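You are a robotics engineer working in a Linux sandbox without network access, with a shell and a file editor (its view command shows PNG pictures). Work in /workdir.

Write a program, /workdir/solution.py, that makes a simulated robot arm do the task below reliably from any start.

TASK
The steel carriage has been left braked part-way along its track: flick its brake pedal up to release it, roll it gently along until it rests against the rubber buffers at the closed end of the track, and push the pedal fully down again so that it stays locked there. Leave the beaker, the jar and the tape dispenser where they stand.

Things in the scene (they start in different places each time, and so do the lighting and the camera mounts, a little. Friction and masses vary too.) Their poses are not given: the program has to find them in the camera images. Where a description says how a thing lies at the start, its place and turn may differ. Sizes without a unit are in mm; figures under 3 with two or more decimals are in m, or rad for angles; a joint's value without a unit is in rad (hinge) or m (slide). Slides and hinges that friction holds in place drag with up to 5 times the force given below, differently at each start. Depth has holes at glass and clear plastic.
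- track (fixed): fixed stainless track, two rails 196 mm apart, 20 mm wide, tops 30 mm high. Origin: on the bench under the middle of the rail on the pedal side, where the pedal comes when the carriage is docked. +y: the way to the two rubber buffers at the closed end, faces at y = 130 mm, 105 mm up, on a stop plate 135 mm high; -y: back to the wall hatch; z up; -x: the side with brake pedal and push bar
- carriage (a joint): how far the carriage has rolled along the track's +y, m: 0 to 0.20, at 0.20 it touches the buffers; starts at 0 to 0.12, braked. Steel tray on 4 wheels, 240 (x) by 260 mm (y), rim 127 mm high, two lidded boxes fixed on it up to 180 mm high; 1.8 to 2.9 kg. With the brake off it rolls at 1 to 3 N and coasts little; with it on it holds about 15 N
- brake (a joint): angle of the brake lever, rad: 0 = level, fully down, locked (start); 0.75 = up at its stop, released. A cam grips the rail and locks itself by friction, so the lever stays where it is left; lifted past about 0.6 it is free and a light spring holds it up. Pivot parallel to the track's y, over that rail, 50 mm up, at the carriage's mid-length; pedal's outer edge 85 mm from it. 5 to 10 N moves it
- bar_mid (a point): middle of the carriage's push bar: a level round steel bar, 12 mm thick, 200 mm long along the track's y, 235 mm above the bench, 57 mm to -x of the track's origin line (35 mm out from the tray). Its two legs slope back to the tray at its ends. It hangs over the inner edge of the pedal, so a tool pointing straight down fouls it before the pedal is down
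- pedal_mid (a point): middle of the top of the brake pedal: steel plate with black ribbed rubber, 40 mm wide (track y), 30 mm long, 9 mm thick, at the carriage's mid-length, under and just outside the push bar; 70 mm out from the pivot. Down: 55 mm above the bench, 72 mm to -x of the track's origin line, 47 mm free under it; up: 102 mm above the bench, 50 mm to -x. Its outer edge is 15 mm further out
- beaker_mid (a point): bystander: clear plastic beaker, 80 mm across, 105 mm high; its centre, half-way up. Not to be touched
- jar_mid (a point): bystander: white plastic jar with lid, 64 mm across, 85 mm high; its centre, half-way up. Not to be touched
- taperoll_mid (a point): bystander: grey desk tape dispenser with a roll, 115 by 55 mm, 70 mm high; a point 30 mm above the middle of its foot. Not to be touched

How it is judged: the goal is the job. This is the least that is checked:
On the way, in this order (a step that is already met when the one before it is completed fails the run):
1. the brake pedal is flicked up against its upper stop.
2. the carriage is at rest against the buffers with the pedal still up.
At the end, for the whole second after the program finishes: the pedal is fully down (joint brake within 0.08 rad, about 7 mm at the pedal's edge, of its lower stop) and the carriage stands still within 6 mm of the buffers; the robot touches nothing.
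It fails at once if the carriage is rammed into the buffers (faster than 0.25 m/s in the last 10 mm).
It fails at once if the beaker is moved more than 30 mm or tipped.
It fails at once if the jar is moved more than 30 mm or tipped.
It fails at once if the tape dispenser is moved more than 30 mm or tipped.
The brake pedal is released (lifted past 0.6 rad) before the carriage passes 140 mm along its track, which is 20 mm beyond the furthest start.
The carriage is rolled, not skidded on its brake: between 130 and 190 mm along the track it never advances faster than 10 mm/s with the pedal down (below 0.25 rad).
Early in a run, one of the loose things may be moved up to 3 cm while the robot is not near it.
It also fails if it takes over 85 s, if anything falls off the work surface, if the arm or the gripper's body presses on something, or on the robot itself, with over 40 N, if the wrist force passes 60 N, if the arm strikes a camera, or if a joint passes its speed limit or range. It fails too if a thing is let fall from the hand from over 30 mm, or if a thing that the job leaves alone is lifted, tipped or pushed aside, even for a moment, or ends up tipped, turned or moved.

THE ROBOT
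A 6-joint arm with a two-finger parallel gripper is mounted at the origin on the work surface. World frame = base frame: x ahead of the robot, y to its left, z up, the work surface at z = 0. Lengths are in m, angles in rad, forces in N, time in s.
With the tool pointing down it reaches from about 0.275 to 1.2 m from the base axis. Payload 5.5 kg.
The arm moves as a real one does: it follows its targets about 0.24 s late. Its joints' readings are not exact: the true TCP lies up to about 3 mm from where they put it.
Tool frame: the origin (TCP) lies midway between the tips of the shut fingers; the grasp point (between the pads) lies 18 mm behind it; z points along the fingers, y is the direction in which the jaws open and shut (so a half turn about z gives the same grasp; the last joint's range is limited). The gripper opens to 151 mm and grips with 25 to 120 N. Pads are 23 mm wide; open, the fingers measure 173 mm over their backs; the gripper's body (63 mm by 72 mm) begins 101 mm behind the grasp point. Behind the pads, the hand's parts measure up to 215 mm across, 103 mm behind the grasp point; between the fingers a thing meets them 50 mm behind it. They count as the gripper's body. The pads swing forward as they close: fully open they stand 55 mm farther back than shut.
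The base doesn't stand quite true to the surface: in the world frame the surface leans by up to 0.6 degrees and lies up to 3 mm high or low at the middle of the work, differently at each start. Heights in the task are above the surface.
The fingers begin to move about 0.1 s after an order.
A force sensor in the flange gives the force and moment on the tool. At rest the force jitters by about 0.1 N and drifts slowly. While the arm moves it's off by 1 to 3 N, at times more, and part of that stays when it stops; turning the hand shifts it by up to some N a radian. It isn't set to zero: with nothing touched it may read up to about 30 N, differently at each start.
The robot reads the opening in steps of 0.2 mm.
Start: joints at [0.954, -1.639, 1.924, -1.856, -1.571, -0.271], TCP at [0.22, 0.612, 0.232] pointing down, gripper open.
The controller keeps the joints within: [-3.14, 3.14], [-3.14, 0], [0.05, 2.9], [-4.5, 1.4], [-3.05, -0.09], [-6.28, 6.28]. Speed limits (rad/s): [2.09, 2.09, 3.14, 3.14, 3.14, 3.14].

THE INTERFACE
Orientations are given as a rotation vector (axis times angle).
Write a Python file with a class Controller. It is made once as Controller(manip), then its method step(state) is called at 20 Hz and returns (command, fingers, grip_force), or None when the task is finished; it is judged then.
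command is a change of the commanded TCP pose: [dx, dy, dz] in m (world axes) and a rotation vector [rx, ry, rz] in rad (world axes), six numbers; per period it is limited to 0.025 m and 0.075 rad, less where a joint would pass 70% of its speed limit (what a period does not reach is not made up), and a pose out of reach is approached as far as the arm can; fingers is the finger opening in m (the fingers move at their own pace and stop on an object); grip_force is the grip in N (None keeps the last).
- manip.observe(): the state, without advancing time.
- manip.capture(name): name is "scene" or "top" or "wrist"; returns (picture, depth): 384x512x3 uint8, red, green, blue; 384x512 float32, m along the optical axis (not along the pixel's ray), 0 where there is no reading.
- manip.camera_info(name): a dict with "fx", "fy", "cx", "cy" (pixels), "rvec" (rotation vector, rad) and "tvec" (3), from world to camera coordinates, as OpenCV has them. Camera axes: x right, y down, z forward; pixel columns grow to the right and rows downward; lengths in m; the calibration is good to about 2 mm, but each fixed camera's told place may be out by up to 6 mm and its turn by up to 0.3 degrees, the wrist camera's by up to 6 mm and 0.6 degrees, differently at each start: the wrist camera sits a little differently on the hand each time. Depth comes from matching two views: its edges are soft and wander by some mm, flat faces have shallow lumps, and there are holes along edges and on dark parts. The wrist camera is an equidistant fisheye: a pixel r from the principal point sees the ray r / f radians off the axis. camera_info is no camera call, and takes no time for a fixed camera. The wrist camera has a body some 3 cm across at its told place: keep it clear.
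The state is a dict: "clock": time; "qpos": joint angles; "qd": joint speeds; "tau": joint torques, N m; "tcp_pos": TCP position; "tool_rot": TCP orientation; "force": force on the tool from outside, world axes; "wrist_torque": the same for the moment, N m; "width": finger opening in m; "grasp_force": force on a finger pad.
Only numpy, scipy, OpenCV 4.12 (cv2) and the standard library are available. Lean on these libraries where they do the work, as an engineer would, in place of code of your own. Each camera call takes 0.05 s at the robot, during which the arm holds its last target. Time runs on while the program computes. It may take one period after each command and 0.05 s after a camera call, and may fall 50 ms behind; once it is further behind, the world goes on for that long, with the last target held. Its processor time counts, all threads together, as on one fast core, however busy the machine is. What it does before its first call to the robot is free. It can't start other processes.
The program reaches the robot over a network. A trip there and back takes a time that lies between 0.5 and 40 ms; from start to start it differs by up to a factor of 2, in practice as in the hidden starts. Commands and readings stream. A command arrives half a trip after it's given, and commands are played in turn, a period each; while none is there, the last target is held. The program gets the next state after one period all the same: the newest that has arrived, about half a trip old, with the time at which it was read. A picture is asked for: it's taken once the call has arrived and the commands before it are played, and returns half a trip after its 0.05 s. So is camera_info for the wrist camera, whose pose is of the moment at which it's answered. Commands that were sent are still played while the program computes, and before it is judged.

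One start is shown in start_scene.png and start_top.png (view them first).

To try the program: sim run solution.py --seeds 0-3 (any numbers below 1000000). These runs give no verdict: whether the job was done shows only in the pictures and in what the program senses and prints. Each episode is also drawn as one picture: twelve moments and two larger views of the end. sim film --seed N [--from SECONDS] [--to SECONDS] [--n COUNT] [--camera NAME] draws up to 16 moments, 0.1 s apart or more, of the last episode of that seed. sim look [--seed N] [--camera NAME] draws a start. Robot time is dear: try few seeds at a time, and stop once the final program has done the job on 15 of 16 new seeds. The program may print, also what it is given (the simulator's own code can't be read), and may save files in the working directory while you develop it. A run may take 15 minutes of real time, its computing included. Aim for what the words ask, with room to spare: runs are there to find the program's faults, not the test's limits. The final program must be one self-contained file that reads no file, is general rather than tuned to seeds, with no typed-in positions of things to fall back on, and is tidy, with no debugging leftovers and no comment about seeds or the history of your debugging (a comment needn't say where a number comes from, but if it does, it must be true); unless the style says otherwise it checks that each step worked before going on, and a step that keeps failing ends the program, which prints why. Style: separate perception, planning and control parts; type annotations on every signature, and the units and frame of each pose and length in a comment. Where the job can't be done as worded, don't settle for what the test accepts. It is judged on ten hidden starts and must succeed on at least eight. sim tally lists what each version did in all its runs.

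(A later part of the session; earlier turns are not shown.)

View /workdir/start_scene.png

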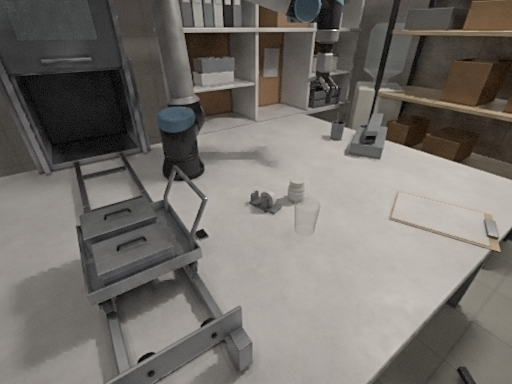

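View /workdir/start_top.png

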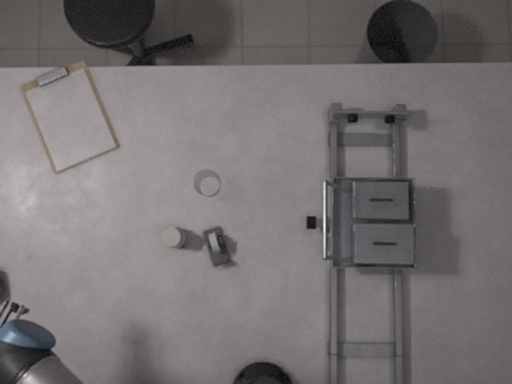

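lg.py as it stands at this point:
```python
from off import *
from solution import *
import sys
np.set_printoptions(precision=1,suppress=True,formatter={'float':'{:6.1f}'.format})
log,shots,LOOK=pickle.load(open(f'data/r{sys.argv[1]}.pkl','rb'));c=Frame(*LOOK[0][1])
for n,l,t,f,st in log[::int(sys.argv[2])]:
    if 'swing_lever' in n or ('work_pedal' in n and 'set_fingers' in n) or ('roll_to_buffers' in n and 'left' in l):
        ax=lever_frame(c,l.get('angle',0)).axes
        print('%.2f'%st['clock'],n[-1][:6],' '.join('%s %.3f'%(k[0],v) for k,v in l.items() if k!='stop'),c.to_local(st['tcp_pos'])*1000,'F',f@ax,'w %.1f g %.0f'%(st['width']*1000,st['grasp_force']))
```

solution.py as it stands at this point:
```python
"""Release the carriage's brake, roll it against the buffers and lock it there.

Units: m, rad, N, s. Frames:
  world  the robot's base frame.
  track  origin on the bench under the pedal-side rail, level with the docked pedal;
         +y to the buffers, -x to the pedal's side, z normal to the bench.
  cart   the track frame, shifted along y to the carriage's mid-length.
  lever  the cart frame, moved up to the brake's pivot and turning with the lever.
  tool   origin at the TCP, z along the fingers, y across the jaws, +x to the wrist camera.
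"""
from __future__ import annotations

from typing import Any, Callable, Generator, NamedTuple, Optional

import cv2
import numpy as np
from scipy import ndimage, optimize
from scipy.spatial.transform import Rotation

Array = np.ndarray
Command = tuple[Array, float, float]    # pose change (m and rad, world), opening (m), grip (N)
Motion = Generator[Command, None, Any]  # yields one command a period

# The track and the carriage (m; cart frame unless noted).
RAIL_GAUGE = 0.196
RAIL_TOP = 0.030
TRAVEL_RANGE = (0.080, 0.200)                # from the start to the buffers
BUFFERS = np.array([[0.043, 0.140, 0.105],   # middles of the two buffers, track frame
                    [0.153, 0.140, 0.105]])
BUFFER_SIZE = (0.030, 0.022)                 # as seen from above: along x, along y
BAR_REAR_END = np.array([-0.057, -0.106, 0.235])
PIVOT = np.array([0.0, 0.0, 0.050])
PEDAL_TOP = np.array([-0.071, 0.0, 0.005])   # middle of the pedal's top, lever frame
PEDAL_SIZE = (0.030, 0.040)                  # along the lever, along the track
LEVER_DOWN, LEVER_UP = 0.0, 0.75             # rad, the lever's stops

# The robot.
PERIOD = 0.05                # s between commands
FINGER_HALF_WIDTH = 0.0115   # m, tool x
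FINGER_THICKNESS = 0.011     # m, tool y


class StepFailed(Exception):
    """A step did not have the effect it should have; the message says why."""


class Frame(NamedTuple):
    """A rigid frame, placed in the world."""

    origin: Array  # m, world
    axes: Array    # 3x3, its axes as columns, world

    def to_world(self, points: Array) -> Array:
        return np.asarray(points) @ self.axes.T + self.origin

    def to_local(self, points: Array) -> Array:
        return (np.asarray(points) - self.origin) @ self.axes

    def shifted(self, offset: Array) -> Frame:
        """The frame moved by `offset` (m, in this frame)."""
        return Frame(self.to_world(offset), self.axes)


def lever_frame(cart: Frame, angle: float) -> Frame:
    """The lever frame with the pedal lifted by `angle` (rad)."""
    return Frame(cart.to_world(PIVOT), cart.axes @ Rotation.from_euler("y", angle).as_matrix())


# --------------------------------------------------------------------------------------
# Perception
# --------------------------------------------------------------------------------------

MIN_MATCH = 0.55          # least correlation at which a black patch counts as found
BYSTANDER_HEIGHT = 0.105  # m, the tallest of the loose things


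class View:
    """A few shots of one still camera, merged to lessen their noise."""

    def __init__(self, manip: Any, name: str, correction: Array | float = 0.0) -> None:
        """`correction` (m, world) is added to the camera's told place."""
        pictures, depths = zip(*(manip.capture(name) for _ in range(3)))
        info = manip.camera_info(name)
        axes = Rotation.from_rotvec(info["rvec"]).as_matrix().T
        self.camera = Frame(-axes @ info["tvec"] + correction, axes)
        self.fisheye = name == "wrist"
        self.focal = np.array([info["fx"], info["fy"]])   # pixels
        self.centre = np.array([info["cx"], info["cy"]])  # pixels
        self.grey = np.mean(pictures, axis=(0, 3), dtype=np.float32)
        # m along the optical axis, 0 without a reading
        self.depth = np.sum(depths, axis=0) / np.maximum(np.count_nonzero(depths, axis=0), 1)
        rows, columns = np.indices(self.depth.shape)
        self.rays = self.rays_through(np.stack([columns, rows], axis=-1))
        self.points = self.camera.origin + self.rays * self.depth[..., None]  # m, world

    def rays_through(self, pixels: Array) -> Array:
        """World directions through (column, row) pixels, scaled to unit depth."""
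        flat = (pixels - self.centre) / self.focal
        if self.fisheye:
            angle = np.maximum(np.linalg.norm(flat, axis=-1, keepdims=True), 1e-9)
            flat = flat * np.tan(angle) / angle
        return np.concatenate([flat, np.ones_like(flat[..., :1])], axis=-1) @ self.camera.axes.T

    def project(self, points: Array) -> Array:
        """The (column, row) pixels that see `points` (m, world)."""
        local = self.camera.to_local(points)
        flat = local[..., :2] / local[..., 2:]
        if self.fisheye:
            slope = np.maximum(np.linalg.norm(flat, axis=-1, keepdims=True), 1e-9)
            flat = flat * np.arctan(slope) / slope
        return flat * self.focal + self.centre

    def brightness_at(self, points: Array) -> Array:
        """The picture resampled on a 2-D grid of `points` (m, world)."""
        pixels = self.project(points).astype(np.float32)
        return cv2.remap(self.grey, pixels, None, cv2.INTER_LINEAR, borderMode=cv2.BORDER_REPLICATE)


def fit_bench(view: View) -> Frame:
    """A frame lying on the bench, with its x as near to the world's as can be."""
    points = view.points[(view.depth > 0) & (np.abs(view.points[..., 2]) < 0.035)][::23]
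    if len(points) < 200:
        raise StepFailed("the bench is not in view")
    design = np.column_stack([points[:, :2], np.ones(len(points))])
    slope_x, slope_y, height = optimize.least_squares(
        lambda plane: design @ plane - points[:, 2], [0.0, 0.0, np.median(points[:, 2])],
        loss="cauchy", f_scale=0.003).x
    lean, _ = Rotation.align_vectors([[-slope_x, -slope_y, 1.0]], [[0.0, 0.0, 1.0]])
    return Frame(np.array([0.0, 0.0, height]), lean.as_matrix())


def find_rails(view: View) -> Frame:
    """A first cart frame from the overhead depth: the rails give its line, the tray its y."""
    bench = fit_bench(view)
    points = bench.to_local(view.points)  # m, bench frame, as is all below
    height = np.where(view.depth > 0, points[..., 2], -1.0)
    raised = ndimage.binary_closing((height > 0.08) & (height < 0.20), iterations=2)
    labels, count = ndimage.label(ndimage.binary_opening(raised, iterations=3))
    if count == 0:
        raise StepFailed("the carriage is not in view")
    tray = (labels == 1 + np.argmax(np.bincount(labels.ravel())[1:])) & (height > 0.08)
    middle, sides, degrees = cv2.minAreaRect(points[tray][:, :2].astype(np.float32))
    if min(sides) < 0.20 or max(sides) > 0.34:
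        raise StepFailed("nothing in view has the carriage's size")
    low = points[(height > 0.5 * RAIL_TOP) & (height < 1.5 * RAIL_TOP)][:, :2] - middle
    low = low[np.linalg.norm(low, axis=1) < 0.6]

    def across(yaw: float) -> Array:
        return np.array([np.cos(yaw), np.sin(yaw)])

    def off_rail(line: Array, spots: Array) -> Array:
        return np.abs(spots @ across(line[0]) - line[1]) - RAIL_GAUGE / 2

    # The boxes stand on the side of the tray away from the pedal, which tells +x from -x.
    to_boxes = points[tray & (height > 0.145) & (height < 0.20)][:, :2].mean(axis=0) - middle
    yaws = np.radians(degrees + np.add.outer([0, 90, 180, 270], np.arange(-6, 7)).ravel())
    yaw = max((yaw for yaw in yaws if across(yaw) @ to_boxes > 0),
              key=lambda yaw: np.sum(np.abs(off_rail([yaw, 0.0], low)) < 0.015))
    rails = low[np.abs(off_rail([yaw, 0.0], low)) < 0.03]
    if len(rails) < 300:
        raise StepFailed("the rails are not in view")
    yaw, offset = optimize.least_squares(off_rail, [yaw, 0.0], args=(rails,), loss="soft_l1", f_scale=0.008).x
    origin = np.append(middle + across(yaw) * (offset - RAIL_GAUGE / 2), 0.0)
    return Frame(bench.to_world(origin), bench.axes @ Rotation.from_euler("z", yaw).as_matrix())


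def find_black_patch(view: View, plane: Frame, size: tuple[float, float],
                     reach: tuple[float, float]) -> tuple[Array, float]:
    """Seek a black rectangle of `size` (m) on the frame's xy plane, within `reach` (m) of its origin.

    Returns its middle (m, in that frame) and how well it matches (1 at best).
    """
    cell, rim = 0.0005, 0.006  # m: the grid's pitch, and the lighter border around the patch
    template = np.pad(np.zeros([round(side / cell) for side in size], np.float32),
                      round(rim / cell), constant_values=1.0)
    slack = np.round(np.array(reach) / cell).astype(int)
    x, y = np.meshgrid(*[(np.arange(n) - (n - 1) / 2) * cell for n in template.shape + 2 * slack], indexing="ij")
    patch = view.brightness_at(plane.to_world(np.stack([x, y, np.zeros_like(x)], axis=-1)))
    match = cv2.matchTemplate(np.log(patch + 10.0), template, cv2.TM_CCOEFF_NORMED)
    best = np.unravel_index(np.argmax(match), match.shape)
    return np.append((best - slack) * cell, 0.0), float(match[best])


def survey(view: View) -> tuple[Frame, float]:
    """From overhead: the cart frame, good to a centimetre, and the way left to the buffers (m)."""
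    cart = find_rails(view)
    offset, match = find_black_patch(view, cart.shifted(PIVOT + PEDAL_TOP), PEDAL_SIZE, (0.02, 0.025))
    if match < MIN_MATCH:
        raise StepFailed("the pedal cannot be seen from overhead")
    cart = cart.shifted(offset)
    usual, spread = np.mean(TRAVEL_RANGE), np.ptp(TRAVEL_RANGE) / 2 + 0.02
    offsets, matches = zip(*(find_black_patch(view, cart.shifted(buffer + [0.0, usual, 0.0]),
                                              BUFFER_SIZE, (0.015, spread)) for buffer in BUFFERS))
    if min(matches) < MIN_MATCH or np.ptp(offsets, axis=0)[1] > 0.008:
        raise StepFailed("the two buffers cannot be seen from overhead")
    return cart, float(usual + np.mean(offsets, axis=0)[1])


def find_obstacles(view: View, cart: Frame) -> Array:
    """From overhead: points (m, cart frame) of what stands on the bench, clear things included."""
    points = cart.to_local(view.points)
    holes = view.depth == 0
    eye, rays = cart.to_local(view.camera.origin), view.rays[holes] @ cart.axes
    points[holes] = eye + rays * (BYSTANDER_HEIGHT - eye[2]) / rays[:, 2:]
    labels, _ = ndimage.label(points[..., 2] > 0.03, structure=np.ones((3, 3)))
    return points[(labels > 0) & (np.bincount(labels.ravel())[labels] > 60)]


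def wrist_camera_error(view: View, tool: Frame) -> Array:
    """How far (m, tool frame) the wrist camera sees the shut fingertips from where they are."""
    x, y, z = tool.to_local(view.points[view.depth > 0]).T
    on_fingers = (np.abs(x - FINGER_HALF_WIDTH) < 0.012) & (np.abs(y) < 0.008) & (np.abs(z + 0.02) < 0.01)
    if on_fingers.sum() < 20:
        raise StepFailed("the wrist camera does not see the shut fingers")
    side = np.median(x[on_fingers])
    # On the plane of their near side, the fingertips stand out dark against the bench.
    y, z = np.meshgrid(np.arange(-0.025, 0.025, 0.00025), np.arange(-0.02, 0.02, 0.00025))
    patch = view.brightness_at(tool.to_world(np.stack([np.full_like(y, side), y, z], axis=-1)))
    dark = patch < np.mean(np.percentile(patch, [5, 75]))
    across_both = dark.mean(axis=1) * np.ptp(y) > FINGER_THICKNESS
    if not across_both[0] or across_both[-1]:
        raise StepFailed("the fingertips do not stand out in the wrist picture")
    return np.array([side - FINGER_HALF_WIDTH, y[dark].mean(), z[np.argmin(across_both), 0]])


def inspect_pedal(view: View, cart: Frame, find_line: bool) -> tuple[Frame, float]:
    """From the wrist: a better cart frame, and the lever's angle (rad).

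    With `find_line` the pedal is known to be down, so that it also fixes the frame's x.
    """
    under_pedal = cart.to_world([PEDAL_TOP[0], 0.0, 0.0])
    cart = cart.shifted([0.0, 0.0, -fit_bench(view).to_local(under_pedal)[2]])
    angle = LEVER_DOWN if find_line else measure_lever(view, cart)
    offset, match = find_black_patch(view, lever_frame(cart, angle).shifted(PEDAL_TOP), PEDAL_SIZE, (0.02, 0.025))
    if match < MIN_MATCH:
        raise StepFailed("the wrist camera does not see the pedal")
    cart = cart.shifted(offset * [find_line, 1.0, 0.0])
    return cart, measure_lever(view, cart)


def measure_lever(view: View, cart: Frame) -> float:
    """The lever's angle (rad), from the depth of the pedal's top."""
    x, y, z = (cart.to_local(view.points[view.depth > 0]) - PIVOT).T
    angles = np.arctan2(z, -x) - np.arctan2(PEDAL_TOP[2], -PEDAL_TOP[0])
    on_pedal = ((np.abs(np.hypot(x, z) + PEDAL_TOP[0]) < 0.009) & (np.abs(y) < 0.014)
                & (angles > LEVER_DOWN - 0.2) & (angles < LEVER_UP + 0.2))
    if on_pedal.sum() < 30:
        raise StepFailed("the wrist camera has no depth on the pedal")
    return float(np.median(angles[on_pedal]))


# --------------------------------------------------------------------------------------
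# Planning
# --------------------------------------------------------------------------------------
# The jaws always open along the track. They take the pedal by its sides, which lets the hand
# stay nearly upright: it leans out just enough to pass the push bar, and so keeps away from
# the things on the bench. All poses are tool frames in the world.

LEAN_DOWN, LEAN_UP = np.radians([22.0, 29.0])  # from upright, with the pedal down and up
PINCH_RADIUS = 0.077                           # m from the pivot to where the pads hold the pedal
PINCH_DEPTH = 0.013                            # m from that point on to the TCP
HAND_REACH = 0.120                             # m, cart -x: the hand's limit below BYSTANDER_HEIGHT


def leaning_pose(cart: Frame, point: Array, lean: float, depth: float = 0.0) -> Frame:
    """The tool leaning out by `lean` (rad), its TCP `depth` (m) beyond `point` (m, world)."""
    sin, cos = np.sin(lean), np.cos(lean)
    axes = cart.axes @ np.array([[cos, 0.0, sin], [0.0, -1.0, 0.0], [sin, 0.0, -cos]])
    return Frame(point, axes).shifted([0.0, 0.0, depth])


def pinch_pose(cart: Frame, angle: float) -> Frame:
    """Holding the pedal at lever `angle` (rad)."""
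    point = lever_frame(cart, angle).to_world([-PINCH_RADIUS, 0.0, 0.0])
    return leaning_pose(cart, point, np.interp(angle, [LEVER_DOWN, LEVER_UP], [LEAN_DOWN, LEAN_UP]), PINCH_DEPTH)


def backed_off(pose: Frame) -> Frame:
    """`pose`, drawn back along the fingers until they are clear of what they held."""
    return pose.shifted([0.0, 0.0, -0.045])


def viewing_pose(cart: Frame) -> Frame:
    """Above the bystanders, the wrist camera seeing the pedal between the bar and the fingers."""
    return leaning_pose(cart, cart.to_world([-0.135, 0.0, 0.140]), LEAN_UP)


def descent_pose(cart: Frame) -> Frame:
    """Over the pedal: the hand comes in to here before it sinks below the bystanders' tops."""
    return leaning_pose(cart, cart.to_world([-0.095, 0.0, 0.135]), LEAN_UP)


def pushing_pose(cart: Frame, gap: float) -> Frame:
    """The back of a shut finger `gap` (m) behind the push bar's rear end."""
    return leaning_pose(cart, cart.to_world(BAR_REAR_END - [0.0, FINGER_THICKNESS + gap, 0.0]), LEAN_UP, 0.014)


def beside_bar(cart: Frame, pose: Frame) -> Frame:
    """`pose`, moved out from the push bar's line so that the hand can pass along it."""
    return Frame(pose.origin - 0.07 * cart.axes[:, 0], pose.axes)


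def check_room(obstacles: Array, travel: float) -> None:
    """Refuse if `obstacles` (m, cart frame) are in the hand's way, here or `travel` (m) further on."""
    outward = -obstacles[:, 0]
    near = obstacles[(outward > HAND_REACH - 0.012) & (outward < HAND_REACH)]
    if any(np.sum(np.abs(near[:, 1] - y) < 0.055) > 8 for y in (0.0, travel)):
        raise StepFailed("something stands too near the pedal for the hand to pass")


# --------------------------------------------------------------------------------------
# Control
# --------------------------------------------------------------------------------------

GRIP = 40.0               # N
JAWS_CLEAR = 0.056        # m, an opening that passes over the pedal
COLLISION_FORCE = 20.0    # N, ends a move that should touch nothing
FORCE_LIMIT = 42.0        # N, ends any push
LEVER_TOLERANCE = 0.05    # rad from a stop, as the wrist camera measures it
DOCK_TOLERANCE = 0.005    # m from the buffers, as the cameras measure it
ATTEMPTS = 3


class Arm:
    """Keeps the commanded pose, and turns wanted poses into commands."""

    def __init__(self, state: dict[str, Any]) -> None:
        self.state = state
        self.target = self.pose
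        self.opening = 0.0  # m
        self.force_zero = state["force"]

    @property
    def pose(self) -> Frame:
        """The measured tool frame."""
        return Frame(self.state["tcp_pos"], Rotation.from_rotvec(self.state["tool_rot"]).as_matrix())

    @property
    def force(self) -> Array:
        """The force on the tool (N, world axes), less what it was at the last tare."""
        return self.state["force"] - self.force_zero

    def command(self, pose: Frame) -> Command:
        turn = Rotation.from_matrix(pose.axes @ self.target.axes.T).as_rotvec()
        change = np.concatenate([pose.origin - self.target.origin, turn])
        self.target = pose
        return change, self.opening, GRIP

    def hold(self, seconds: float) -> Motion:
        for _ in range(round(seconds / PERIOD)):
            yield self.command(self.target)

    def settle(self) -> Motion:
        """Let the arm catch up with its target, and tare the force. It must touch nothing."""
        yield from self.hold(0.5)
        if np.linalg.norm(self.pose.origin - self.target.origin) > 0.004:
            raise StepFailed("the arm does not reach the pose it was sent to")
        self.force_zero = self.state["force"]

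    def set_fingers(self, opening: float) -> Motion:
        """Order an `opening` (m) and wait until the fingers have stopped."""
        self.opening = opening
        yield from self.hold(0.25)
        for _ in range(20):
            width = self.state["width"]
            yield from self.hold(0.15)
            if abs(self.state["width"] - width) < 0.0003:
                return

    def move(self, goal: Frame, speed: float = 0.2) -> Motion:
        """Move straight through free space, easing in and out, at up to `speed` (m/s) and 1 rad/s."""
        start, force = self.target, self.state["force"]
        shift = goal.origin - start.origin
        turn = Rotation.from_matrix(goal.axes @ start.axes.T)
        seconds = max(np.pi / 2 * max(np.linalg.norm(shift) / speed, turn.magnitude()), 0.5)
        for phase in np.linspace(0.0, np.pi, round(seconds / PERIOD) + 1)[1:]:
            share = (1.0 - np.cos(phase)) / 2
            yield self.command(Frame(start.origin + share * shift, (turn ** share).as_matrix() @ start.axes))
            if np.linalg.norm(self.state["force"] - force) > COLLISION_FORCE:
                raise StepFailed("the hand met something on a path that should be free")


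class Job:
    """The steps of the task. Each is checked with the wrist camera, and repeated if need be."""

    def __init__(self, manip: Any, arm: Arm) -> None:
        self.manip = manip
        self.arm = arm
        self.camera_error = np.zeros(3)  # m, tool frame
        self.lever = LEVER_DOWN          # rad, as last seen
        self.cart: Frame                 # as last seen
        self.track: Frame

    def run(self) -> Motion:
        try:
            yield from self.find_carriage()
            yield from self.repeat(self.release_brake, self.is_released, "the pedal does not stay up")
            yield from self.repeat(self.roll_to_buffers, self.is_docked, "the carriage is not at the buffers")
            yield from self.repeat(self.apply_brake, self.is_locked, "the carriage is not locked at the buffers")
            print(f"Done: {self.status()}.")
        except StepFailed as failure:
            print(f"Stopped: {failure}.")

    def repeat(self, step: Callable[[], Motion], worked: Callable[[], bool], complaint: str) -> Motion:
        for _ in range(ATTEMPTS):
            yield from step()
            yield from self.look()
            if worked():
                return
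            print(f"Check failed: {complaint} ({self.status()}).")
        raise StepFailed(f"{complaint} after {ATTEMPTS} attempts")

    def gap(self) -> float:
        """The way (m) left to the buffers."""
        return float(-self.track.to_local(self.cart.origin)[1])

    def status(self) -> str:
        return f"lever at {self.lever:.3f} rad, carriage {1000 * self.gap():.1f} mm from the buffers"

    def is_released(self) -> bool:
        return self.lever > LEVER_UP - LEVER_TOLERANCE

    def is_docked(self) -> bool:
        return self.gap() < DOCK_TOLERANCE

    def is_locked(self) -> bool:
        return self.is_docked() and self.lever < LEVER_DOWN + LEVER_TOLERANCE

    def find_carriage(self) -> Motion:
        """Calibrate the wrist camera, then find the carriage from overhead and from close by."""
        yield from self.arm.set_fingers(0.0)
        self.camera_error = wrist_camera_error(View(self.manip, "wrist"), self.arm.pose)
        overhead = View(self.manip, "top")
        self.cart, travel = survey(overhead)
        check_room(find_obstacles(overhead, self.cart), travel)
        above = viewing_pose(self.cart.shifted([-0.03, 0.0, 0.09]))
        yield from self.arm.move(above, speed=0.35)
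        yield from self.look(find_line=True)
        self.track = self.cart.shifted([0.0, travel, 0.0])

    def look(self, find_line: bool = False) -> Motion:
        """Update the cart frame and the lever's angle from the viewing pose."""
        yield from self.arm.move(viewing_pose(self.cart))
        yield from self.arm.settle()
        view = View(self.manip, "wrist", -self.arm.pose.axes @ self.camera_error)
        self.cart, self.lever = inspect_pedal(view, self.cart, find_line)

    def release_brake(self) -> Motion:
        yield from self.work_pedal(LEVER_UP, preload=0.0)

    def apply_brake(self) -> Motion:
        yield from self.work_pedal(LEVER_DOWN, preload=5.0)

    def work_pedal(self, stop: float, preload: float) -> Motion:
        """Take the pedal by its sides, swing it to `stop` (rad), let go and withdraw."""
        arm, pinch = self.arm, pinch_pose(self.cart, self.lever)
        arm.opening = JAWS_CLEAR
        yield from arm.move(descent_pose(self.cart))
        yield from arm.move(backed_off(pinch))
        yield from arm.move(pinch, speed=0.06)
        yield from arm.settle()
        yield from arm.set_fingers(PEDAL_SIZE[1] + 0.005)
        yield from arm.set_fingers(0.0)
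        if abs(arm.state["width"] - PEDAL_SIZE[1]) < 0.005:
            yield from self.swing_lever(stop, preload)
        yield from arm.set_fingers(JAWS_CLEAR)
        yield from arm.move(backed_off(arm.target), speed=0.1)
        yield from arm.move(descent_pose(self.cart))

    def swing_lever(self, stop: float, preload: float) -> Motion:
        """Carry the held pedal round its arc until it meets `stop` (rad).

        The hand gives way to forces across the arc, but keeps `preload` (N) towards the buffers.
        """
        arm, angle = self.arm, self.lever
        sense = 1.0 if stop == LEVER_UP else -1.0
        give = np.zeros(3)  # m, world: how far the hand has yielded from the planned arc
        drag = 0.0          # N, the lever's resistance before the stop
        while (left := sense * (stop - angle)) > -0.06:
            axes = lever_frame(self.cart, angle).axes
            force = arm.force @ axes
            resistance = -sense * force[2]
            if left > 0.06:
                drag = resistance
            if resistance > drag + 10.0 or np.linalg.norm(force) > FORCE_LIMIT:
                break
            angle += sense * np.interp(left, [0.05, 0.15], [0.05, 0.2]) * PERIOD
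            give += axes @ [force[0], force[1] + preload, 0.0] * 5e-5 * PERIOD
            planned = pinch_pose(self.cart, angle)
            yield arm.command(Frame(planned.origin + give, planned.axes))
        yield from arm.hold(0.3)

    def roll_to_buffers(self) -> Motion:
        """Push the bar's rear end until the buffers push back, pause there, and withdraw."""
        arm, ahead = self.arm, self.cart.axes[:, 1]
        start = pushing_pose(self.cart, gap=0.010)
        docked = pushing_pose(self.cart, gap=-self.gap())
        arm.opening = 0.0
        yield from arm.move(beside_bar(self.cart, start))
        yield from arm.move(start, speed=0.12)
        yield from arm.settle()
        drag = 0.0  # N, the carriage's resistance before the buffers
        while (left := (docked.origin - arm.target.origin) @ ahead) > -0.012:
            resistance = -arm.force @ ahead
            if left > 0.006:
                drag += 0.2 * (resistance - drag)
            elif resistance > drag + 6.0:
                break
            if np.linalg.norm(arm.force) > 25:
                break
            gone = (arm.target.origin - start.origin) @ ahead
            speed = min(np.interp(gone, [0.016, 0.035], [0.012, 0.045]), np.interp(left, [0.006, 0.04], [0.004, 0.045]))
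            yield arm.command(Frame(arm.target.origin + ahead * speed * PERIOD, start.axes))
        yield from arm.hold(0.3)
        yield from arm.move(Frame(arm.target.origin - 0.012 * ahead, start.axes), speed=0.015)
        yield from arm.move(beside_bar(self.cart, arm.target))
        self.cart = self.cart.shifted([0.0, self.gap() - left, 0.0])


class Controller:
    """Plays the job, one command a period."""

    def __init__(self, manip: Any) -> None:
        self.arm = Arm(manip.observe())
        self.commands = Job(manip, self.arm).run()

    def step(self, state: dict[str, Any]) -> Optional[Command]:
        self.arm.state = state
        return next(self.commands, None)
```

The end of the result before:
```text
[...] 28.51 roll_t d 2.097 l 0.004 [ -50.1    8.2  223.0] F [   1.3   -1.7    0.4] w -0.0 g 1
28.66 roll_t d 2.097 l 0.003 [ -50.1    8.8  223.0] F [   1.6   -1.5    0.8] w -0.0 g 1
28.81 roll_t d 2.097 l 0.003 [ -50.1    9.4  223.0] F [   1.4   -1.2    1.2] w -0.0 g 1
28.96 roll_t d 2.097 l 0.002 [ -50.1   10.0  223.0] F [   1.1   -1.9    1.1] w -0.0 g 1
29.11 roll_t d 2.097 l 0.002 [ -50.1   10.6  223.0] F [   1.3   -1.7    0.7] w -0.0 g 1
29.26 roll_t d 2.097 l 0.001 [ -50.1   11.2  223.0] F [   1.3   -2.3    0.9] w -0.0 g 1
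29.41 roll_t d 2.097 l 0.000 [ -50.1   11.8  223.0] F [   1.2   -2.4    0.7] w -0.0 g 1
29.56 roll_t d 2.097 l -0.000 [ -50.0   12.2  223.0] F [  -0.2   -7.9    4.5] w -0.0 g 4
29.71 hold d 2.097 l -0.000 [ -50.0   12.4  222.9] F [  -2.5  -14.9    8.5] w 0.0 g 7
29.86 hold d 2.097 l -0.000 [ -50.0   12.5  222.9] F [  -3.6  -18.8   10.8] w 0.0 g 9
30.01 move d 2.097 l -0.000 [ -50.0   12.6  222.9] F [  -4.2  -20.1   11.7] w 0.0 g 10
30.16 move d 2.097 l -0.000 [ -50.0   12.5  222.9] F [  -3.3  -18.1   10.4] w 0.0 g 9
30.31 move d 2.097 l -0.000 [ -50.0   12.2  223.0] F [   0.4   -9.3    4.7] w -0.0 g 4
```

```bash
cd /workdir; sim film --seed 2 --from 11 --to 30 --n 4 --camera wrist; ls -t pics | head -3
```

View /workdir/pics/film_12_2.png

```text
picture: /workdir/pics/part_0_2.png
part_0_2.png
film_12_2.png
a.png
```

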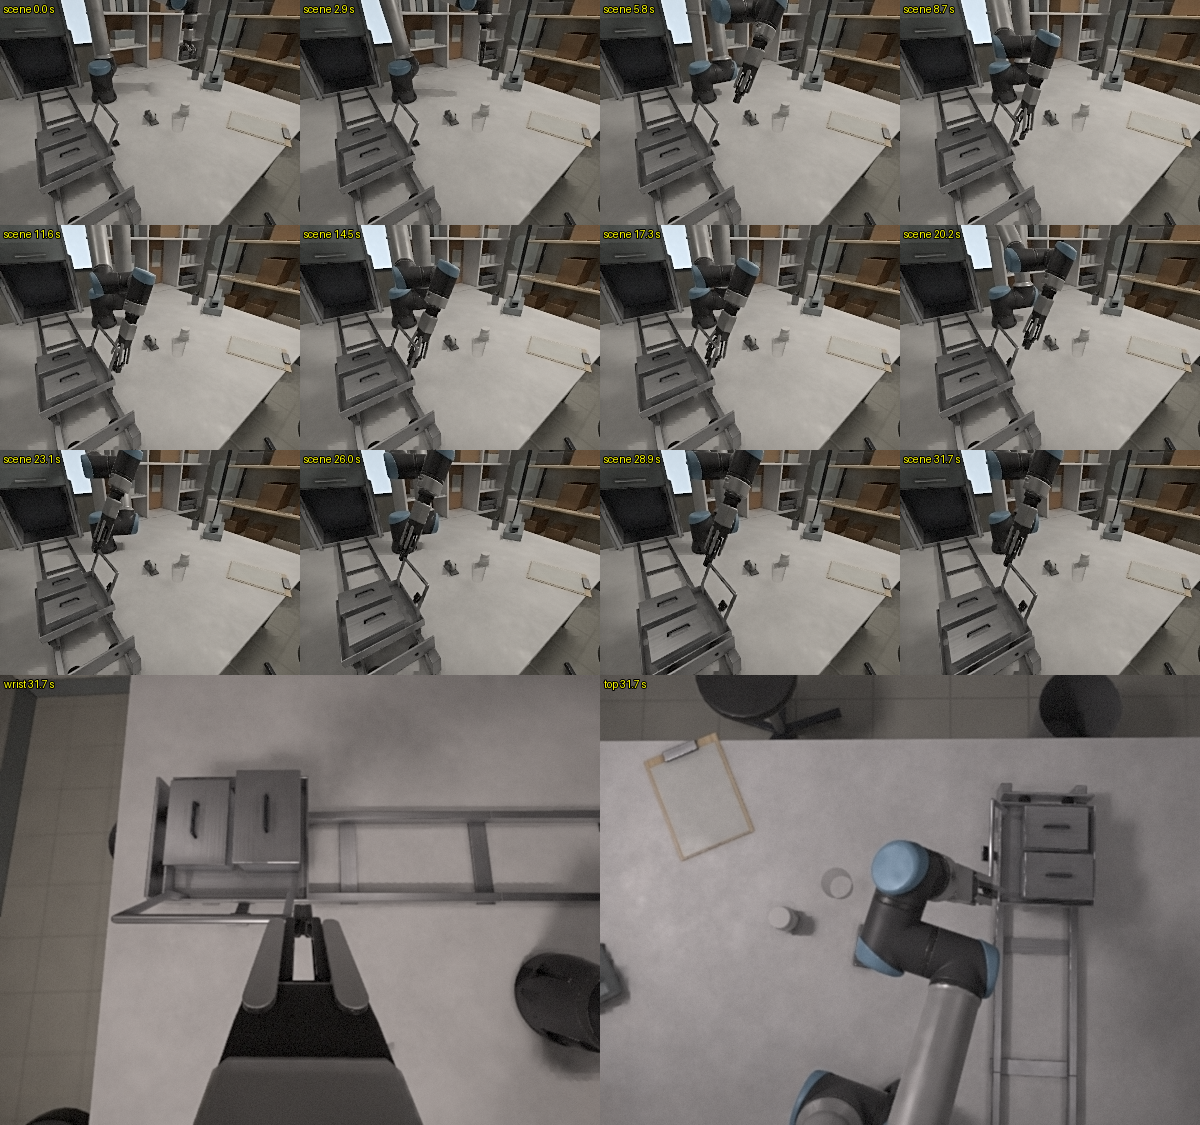

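```bash
cd /workdir; python3 - <<'E'
s=open('solution.py').read()
def rep(a,b):
    global s
    assert s.count(a)==1,a
    s=s.replace(a,b)
def between(a,b,new):
    global s
    i=s.index(a);j=s.index(b,i);s=s[:i]+new+s[j:]
rep('start, force = self.target, self.state["force"]','start, load = self.target, np.linalg.norm(self.force)')
rep('np.linalg.norm(self.state["force"] - force) > COLLISION_FORCE','np.linalg.norm(self.force) > load + COLLISION_FORCE')
rep('LEAN_UP, 0.014)','LEAN_UP, PUSH_DEPTH)')
rep('HAND_REACH = 0.120 ','PUSH_DEPTH = 0.008                             # m from the push bar\'s axis on to the TCP\nHAND_REACH = 0.120 ')
between('GRIP = 40.0','class Arm','''GRIP, FIRM_GRIP = 40.0, 100.0  # N
JAWS_CLEAR = 0.056             # m, an opening that passes over the pedal
COLLISION_FORCE = 20.0         # N, a rise that ends a move which should touch nothing
LEVER_STOP_FORCE = 8.0         # N, the rise that marks a stop of the lever
LEVER_FORCE_LIMIT = 50.0       # N
BUFFER_FORCE = 4.0             # N, the rise that marks the buffers
ROLL_FORCE_LIMIT = 22.0        # N
GIVE = 5e-5                    # m/s per N, how fast the hand yields across the lever's arc
LEVER_TOLERANCE = 0.05         # rad from a stop, as the wrist camera measures it
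DOCK_TOLERANCE = 0.004         # m from the buffers, as the cameras measure it
ATTEMPTS = 3                   # for each step


''')
rep('''        self.force_zero = state["force"]
''','''        self.grip = GRIP    # N
        self.force_zero = state["force"]  # N, world axes
''')
rep('return change, self.opening, GRIP','return change, self.opening, self.grip')
rep('''    def settle(self)''','''    def ease_off(self, share: float) -> Motion:
        """Give up a `share` of the target's lead on the arm, and with it of any push, then rest."""
        lead = self.target.origin - self.pose.origin
        for _ in range(2):
            yield self.command(Frame(self.target.origin - share * lead / 2, self.target.axes))
        yield from self.hold(0.6)

    def settle(self)''')
between('    def run(self)','    def gap(self)','''    def run(self) -> Motion:
        attempts: Counter[str] = Counter()
        try:
            yield from self.find_carriage()
            while step := self.next_step():
                attempts[step.__name__] += 1
                if attempts[step.__name__] > ATTEMPTS:
                    raise StepFailed(f"{step.__name__} failed {ATTEMPTS} times ({self.status()})")
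                yield from step()
                yield from self.look()
                print(f"After {step.__name__}: {self.status()}.")
            print("Done: the carriage is locked at the buffers.")
        except StepFailed as failure:
            print(f"Stopped: {failure}.")
            yield from self.arm.ease_off(1.0)

    def next_step(self) -> Optional[Callable[[], Motion]]:
        """The step that the last look calls for; None once the job is done."""
        if self.gap() > DOCK_TOLERANCE:
            return self.roll_to_buffers if self.lever > LEVER_UP - LEVER_TOLERANCE else self.release_brake
        return self.apply_brake if self.lever > LEVER_DOWN + LEVER_TOLERANCE else None

''')
between('    def is_released','    def find_carriage','')
between('        arm, angle = self.arm, self.lever','class Controller','''        arm, angle = self.arm, self.lever
        sense = 1.0 if stop == LEVER_UP else -1.0
        give = np.zeros(3)  # m, world: how far the hand has yielded from the planned arc
        drag = 0.0          # N, the lever's resistance before the stop
        while True:
            axes = lever_frame(self.cart, angle).axes
            reached = angle + (arm.pose.origin - arm.target.origin) @ axes[:, 2] / PINCH_RADIUS
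            left = sense * (stop - reached)  # rad
            force = arm.force @ axes         # N, lever axes
            resistance = -sense * force[2]
            if left > 0.06:
                drag += 0.2 * (resistance - drag)
            elif left < 0.035 and resistance > drag + LEVER_STOP_FORCE:
                break
            if left < -0.12 or np.linalg.norm(force) > LEVER_FORCE_LIMIT:
                break
            # A stiff lever is held more firmly, and is moved slowly as the force nears its limit.
            arm.grip = max(arm.grip, float(np.interp(drag, [15.0, 40.0], [GRIP, FIRM_GRIP])))
            rate = min(np.interp(left, [0.06, 0.2], [0.05, 0.2]), np.interp(resistance, [20.0, 40.0], [0.2, 0.06]))
            angle += sense * rate * PERIOD
            give += axes @ [force[0], force[1] + preload, 0.0] * GIVE * PERIOD
            planned = pinch_pose(self.cart, angle)
            yield arm.command(Frame(planned.origin + give, planned.axes))
        yield from arm.ease_off(0.25)

    def roll_to_buffers(self) -> Motion:
        """Bring the shut fingers behind the push bar, push the carriage home, and withdraw."""
        arm, start = self.arm, pushing_pose(self.cart, gap=0.010)
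        arm.opening = 0.0
        yield from arm.move(beside_bar(self.cart, start))
        yield from arm.move(start, speed=0.12)
        yield from arm.settle()
        yield from self.push_bar()
        yield from arm.move(pushing_pose(self.cart, gap=0.012), speed=0.015)
        yield from arm.move(beside_bar(self.cart, arm.target))

    def push_bar(self) -> Motion:
        """Advance until the buffers push back, creeping when meeting the bar and when nearing them."""
        arm, ahead = self.arm, self.cart.axes[:, 1]
        touching = pushing_pose(self.cart, gap=0.0)
        drag = 0.0  # N, the carriage's resistance before the buffers
        while True:
            rolled = (arm.pose.origin - touching.origin) @ ahead  # m
            left = self.gap() - rolled                            # m
            resistance = -arm.force @ ahead
            if left > 0.005:
                drag += 0.1 * (resistance - drag)
            elif resistance > drag + BUFFER_FORCE:
                break
            if left < -0.012 or resistance > ROLL_FORCE_LIMIT:
                break
            speed = min(np.interp(rolled, [0.002, 0.02], [0.012, 0.045]),
                        np.interp(left, [0.004, 0.04], [0.003, 0.045]))
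            yield arm.command(Frame(arm.target.origin + ahead * speed * PERIOD, touching.axes))
        self.cart = self.cart.shifted([0.0, rolled, 0.0])
        yield from arm.ease_off(0.5)


''')
rep('arm.opening = JAWS_CLEAR\n','arm.opening, arm.grip = JAWS_CLEAR, GRIP\n')
rep('from typing','from collections import Counter\nfrom typing')
open('solution.py','w').write(s)
E
cat >> tail.py <<'E'
            for nm in ('release_brake','roll_to_buffers','apply_brake'):
                L=[l for l in s.log if nm in l[0] and 'left' in l[1]]
                if L: print(nm,'drag %.1f left %.4f maxF %.1f endF %.1f'%(L[-1][1]['drag'],L[-1][1]['left'],max(np.linalg.norm(l[3]) for l in L),np.linalg.norm(L[-1][3])))
E
cat solution.py tail.py > dev.py; sed -i '/^        return r$/d' tail.py; echo "        return r" >> tail.py; cat solution.py tail.py > dev.py;  sim run dev.py --seeds 1-2; python3 lg.py 00158211 5
```

```text
seed 1: ran (46.14 s, 0.17 s of it while the program computed)
  peaks (forces smoothed over 0.04 s; joint_speed as a share of its limit): {'wrist_N': 25.14, 'joint_speed': 0.22}
  printed:
    cam [-3.1 -4.2 -2.7]
    look [8.5 0.5 7.2] 0.012 match 0.85
    look [-0.   1.   0.3] 0.751 match 0.85
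    After release_brake: lever at 0.751 rad, carriage 163.8 mm from the buffers.
    look [-0.   0.5 -0.2] 0.756 match 0.84
    After roll_to_buffers: lever at 0.756 rad, carriage 2.0 mm from the buffers.
    look [ 0.  -1.   0.1] 0.023 match 0.86
    After apply_brake: lever at 0.023 rad, carriage 3.0 mm from the buffers.
    Done: the carriage is locked at the buffers.
    00158211
    release_brake drag 7.1 left -0.0040 maxF 17.3 endF 16.5
    roll_to_buffers drag 5.2 left 0.0025 maxF 15.4 endF 12.4
    apply_brake drag 7.4 left 0.0157 maxF 25.4 endF 24.0
seed 2: ran (46.14 s, 0.22 s of it while the program computed)
  peaks (forces smoothed over 0.04 s; joint_speed as a share of its limit): {'wrist_N': 21.85, 'joint_speed': 0.21}
  printed:
    cam [-4.5  1.  -2.7]
    look [ 3.5 -4.   1.6] 0.018 match 0.86
    look [ 0.  -1.   0.2] 0.748 match 0.87
    After release_brake: lever at 0.748 rad, carriage 131.3 mm from the buffers.
    look [-0.  -0.5 -0.1] 0.756 match 0.87
    After roll_to_buffers: lever at 0.756 rad, carriage 1.5 mm from the buffers.
    look [ 0.  -0.5  0.1] 0.027 match 0.87
    After apply_brake: lever at 0.027 rad, carriage 2.0 mm from the buffers.
    Done: the carriage is locked at the buffers.
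    00313150
    release_brake drag 6.1 left -0.0012 maxF 16.4 endF 15.4
    roll_to_buffers drag 2.6 left 0.0010 maxF 12.1 endF 10.1
    apply_brake drag 6.5 left 0.0239 maxF 23.4 endF 20.4
seed 1 drawn, picture: /workdir/pics/film_14_1.png
seed 2 drawn, picture: /workdir/pics/film_14_2.png
2 run
9.85 hold  [ -72.1   -0.0   38.9] F [  -0.0   -0.0   -0.2] w 56.0 g 0
10.10 hold  [ -72.1   -0.0   38.9] F [  -0.1   -0.1   -0.5] w 44.9 g 0
10.35 hold  [ -72.2   -0.3   38.7] F [  -5.8  -14.5    5.5] w 38.9 g 20
10.60 swing_ a 0.022 d -1.368 l 0.738 [ -72.3    0.0   38.9] F [  -7.0   -2.4    6.8] w 38.1 g 41
10.85 swing_ a 0.072 d -1.536 l 0.729 [ -72.4   -0.0   39.7] F [  -2.4    2.0   -2.3] w 38.1 g 41
11.10 swing_ a 0.122 d 3.578 l 0.691 [ -72.3   -0.2   42.6] F [   1.3    3.0   -8.0] w 38.1 g 42
11.35 swing_ a 0.172 d 6.066 l 0.644 [ -72.0   -0.2   46.3] F [  -0.1    2.8   -7.2] w 38.1 g 42
11.60 swing_ a 0.222 d 6.748 l 0.597 [ -71.4   -0.2   50.0] F [  -2.2    2.0   -7.1] w 38.1 g 43
11.85 swing_ a 0.272 d 8.114 l 0.548 [ -70.7   -0.3   53.7] F [   2.0    1.7   -8.7] w 38.1 g 42
12.10 swing_ a 0.322 d 7.648 l 0.500 [ -69.8   -0.3   57.5] F [   0.2    2.7   -9.3] w 38.1 g 42
12.35 swing_ a 0.372 d 6.688 l 0.450 [ -68.6   -0.2   61.2] F [  -1.6    1.5   -7.7] w 38.1 g 43
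12.60 swing_ a 0.422 d 6.662 l 0.401 [ -67.3   -0.2   64.9] F [  -3.2    1.2   -7.5] w 38.1 g 43
12.85 swing_ a 0.472 d 7.339 l 0.352 [ -65.8   -0.2   68.5] F [  -1.7    2.2   -8.8] w 38.1 g 43
13.10 swing_ a 0.522 d 6.969 l 0.301 [ -64.1   -0.2   72.0] F [  -4.5   -0.0   -7.0] w 38.1 g 44
13.35 swing_ a 0.572 d 7.156 l 0.252 [ -62.2   -0.2   75.5] F [  -3.6    1.2   -7.1] w 38.1 g 44
13.60 swing_ a 0.622 d 7.232 l 0.202 [ -60.2   -0.2   78.9] F [  -2.8    0.3   -7.4] w 38.1 g 44
13.85 swing_ a 0.664 d 7.565 l 0.152 [ -58.0   -0.2   82.2] F [  -3.5    0.2   -8.0] w 38.1 g 44
14.10 swing_ a 0.694 d 7.253 l 0.108 [ -56.0   -0.1   84.9] F [  -3.4   -0.5   -7.1] w 38.1 g 44
14.35 swing_ a 0.714 d 6.901 l 0.076 [ -54.4   -0.1   86.9] F [  -2.3   -0.5   -6.6] w 38.1 g 44
14.60 swing_ a 0.727 d 7.102 l 0.053 [ -53.3   -0.1   88.2] F [  -1.6    0.3   -7.2] w 38.1 g 44
14.85 swing_ a 0.740 d 7.102 l 0.038 [ -52.5   -0.2   89.1] F [  -1.5    0.2   -6.8] w 38.1 g 44
15.10 swing_ a 0.752 d 7.102 l 0.025 [ -51.8   -0.1   89.9] F [  -0.5   -0.4   -6.0] w 38.1 g 44
15.35 swing_ a 0.765 d 7.102 l 0.012 [ -51.1   -0.2   90.6] F [   0.9    0.3   -6.5] w 38.1 g 44
15.60 swing_ a 0.777 d 7.102 l 0.003 [ -50.6   -0.2   91.1] F [   1.9    1.4   -9.2] w 38.1 g 44
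15.85 swing_ a 0.790 d 7.102 l -0.002 [ -50.4   -0.3   91.4] F [   1.8    3.2  -13.9] w 38.1 g 43
16.10 hold a 0.792 d 7.102 l -0.004 [ -50.1   -0.3   91.6] F [   1.2    4.3  -16.7] w 38.1 g 43
16.35 hold a 0.792 d 7.102 l -0.004 [ -50.2   -0.3   91.6] F [   0.4    4.1  -16.1] w 38.1 g 43
16.60 hold a 0.792 d 7.102 l -0.004 [ -50.2   -0.3   91.6] F [  -0.1    4.1  -16.0] w 38.1 g 44
16.85 hold  [ -48.9   -0.0   92.9] F [  -0.5    0.3   -1.1] w 52.2 g 0
22.02 push_b d 0.000 l 0.174 [ -53.5 -126.0  228.3] F [   0.0    0.0    0.0] w 0.0 g 0
22.27 push_b d -0.146 l 0.173 [ -53.2 -125.2  228.3] F [   0.4    0.5    0.3] w 0.0 g 0
22.52 push_b d -0.153 l 0.171 [ -53.1 -122.8  228.3] F [   0.3    0.0    1.0] w 0.0 g 0
22.77 push_b d -0.211 l 0.168 [ -53.1 -119.8  228.3] F [   0.3    0.6    0.8] w -0.0 g 0
23.02 push_b d 0.592 l 0.165 [ -53.1 -117.1  228.2] F [  -2.5   -6.0    3.9] w -0.0 g 3
23.27 push_b d 2.405 l 0.162 [ -53.1 -114.1  228.2] F [  -1.2   -4.9    2.8] w -0.0 g 3
23.52 push_b d 3.530 l 0.159 [ -53.1 -111.1  228.2] F [  -1.1   -5.0    2.7] w -0.0 g 3
23.77 push_b d 4.293 l 0.155 [ -53.1 -107.4  228.2] F [  -0.7   -5.4    2.6] w -0.0 g 3
24.02 push_b d 4.749 l 0.150 [ -53.0 -102.2  228.2] F [  -1.1   -5.7    2.3] w -0.0 g 3
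24.27 push_b d 5.139 l 0.143 [ -53.0  -95.1  228.2] F [  -0.4   -5.8    3.1] w -0.0 g 3
24.52 push_b d 5.257 l 0.133 [ -53.0  -85.4  228.2] F [  -0.1   -4.7    2.0] w -0.0 g 3
24.77 push_b d 5.335 l 0.122 [ -53.0  -74.5  228.3] F [   0.7   -5.1    2.0] w -0.0 g 3
25.02 push_b d 5.368 l 0.111 [ -53.0  -63.3  228.3] F [   1.1   -5.2    2.3] w -0.0 g 3
25.27 push_b d 5.321 l 0.100 [ -52.9  -52.1  228.3] F [   1.2   -5.3    2.1] w -0.0 g 3
25.52 push_b d 5.411 l 0.089 [ -52.9  -40.8  228.3] F [   1.4   -5.5    1.2] w -0.0 g 3
25.77 push_b d 5.346 l 0.077 [ -52.9  -29.6  228.3] F [   1.4   -5.6    1.8] w -0.0 g 3
26.02 push_b d 5.381 l 0.066 [ -52.9  -18.3  228.3] F [   2.5   -5.8    1.8] w -0.0 g 3
26.27 push_b d 5.359 l 0.055 [ -52.9   -7.1  228.3] F [   3.1   -5.2    1.8] w -0.0 g 3
26.52 push_b d 5.367 l 0.044 [ -52.9    4.2  228.3] F [   3.1   -5.1    1.4] w -0.0 g 3
26.77 push_b d 5.404 l 0.032 [ -52.8   15.4  228.3] F [   3.3   -5.5    2.4] w -0.0 g 3
27.02 push_b d 5.372 l 0.022 [ -52.8   25.6  228.3] F [   2.8   -5.0    1.8] w -0.0 g 3
27.27 push_b d 5.320 l 0.015 [ -52.8   33.2  228.3] F [   2.7   -5.2    1.7] w -0.0 g 3
27.52 push_b d 5.307 l 0.009 [ -52.8   38.3  228.3] F [   3.1   -5.4    2.4] w -0.0 g 3
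27.77 push_b d 5.264 l 0.006 [ -52.8   41.5  228.3] F [   2.8   -5.2    2.6] w -0.0 g 3
28.02 push_b d 5.226 l 0.004 [ -52.8   43.5  228.3] F [   2.9   -5.0    2.5] w -0.0 g 3
28.27 push_b d 5.226 l 0.003 [ -52.8   44.7  228.3] F [   3.3   -4.8    2.1] w -0.0 g 3
28.52 ease_o d 5.226 l 0.002 [ -52.8   45.3  228.3] F [   2.2  -10.6    5.5] w 0.0 g 6
28.77 hold d 5.226 l 0.002 [ -52.7   45.3  228.2] F [   0.8  -12.6    6.6] w 0.0 g 7
29.02 hold d 5.226 l 0.002 [ -52.7   45.2  228.3] F [   0.7  -11.2    5.8] w 0.0 g 6
35.92 hold  [ -49.8  162.8   91.5] F [  -0.1    0.0    0.3] w 45.1 g 0
36.17 hold  [ -49.7  162.8   91.5] F [   0.1    0.1    0.3] w 44.9 g 0
36.42 hold  [ -50.2  162.2   91.4] F [ -13.2  -12.5   14.2] w 38.3 g 38
36.67 swing_ a 0.716 d 1.276 l 0.749 [ -50.3  162.2   91.3] F [ -19.1  -13.0    3.2] w 38.3 g 38
36.92 swing_ a 0.666 d 4.314 l 0.724 [ -51.8  162.3   89.8] F [ -15.7  -12.5    7.6] w 38.3 g 38
37.17 swing_ a 0.616 d 6.049 l 0.679 [ -54.0  162.2   87.1] F [  -6.5   -8.8    6.5] w 38.3 g 39
37.42 swing_ a 0.566 d 6.418 l 0.630 [ -56.4  162.1   84.1] F [  -2.5   -7.0    6.6] w 38.3 g 40
37.67 swing_ a 0.516 d 6.877 l 0.581 [ -58.6  162.1   81.0] F [  -0.5   -6.8    7.1] w 38.3 g 40
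37.92 swing_ a 0.466 d 7.513 l 0.532 [ -60.6  162.1   77.7] F [  -0.7   -7.3    8.0] w 38.3 g 40
38.17 swing_ a 0.416 d 7.860 l 0.482 [ -62.5  162.1   74.3] F [  -0.3   -7.4    9.0] w 38.1 g 40
38.42 swing_ a 0.366 d 7.477 l 0.431 [ -64.3  162.1   70.7] F [   3.8   -5.2    5.8] w 38.1 g 40
38.67 swing_ a 0.316 d 8.013 l 0.382 [ -65.8  162.1   67.2] F [   1.8   -5.7    7.0] w 38.1 g 41
38.92 swing_ a 0.266 d 7.472 l 0.331 [ -67.3  162.1   63.5] F [   3.3   -6.1    7.5] w 38.1 g 41
39.17 swing_ a 0.216 d 7.990 l 0.281 [ -68.5  162.1   59.8] F [   2.5   -6.7    8.3] w 38.1 g 41
39.42 swing_ a 0.166 d 8.047 l 0.230 [ -69.5  162.1   56.0] F [   2.7   -7.7    8.0] w 38.1 g 41
39.67 swing_ a 0.117 d 8.639 l 0.180 [ -70.3  162.1   52.2] F [   0.8   -8.4    9.5] w 38.1 g 41
39.92 swing_ a 0.080 d 7.608 l 0.132 [ -70.9  162.0   48.5] F [   5.0   -5.4    6.4] w 38.1 g 40
40.17 swing_ a 0.055 d 7.557 l 0.093 [ -71.2  162.0   45.5] F [   2.6   -7.4    8.5] w 38.1 g 41
40.42 swing_ a 0.038 d 7.164 l 0.066 [ -71.4  162.0   43.4] F [   4.0   -5.9    7.2] w 38.1 g 40
40.67 swing_ a 0.026 d 7.446 l 0.047 [ -71.5  162.0   42.0] F [   4.2   -6.0    7.8] w 38.1 g 40
40.92 swing_ a 0.013 d 7.446 l 0.034 [ -71.5  162.0   40.9] F [   4.1   -4.8    7.1] w 38.1 g 40
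41.17 swing_ a 0.001 d 7.446 l 0.021 [ -71.5  162.0   40.0] F [   3.5   -5.8    8.7] w 38.1 g 40
41.42 hold a -0.004 d 7.446 l 0.016 [ -71.5  162.1   39.3] F [  -2.7  -12.2   19.8] w 38.1 g 42
41.67 hold a -0.004 d 7.446 l 0.016 [ -71.4  162.1   39.3] F [  -2.7  -11.8   19.8] w 38.1 g 42
41.92 hold a -0.004 d 7.446 l 0.016 [ -71.4  162.1   39.3] F [  -4.1  -12.9   20.8] w 38.1 g 42
42.17 hold  [ -71.7  162.1   38.9] F [   0.5   -0.1    0.8] w 44.5 g 0
```

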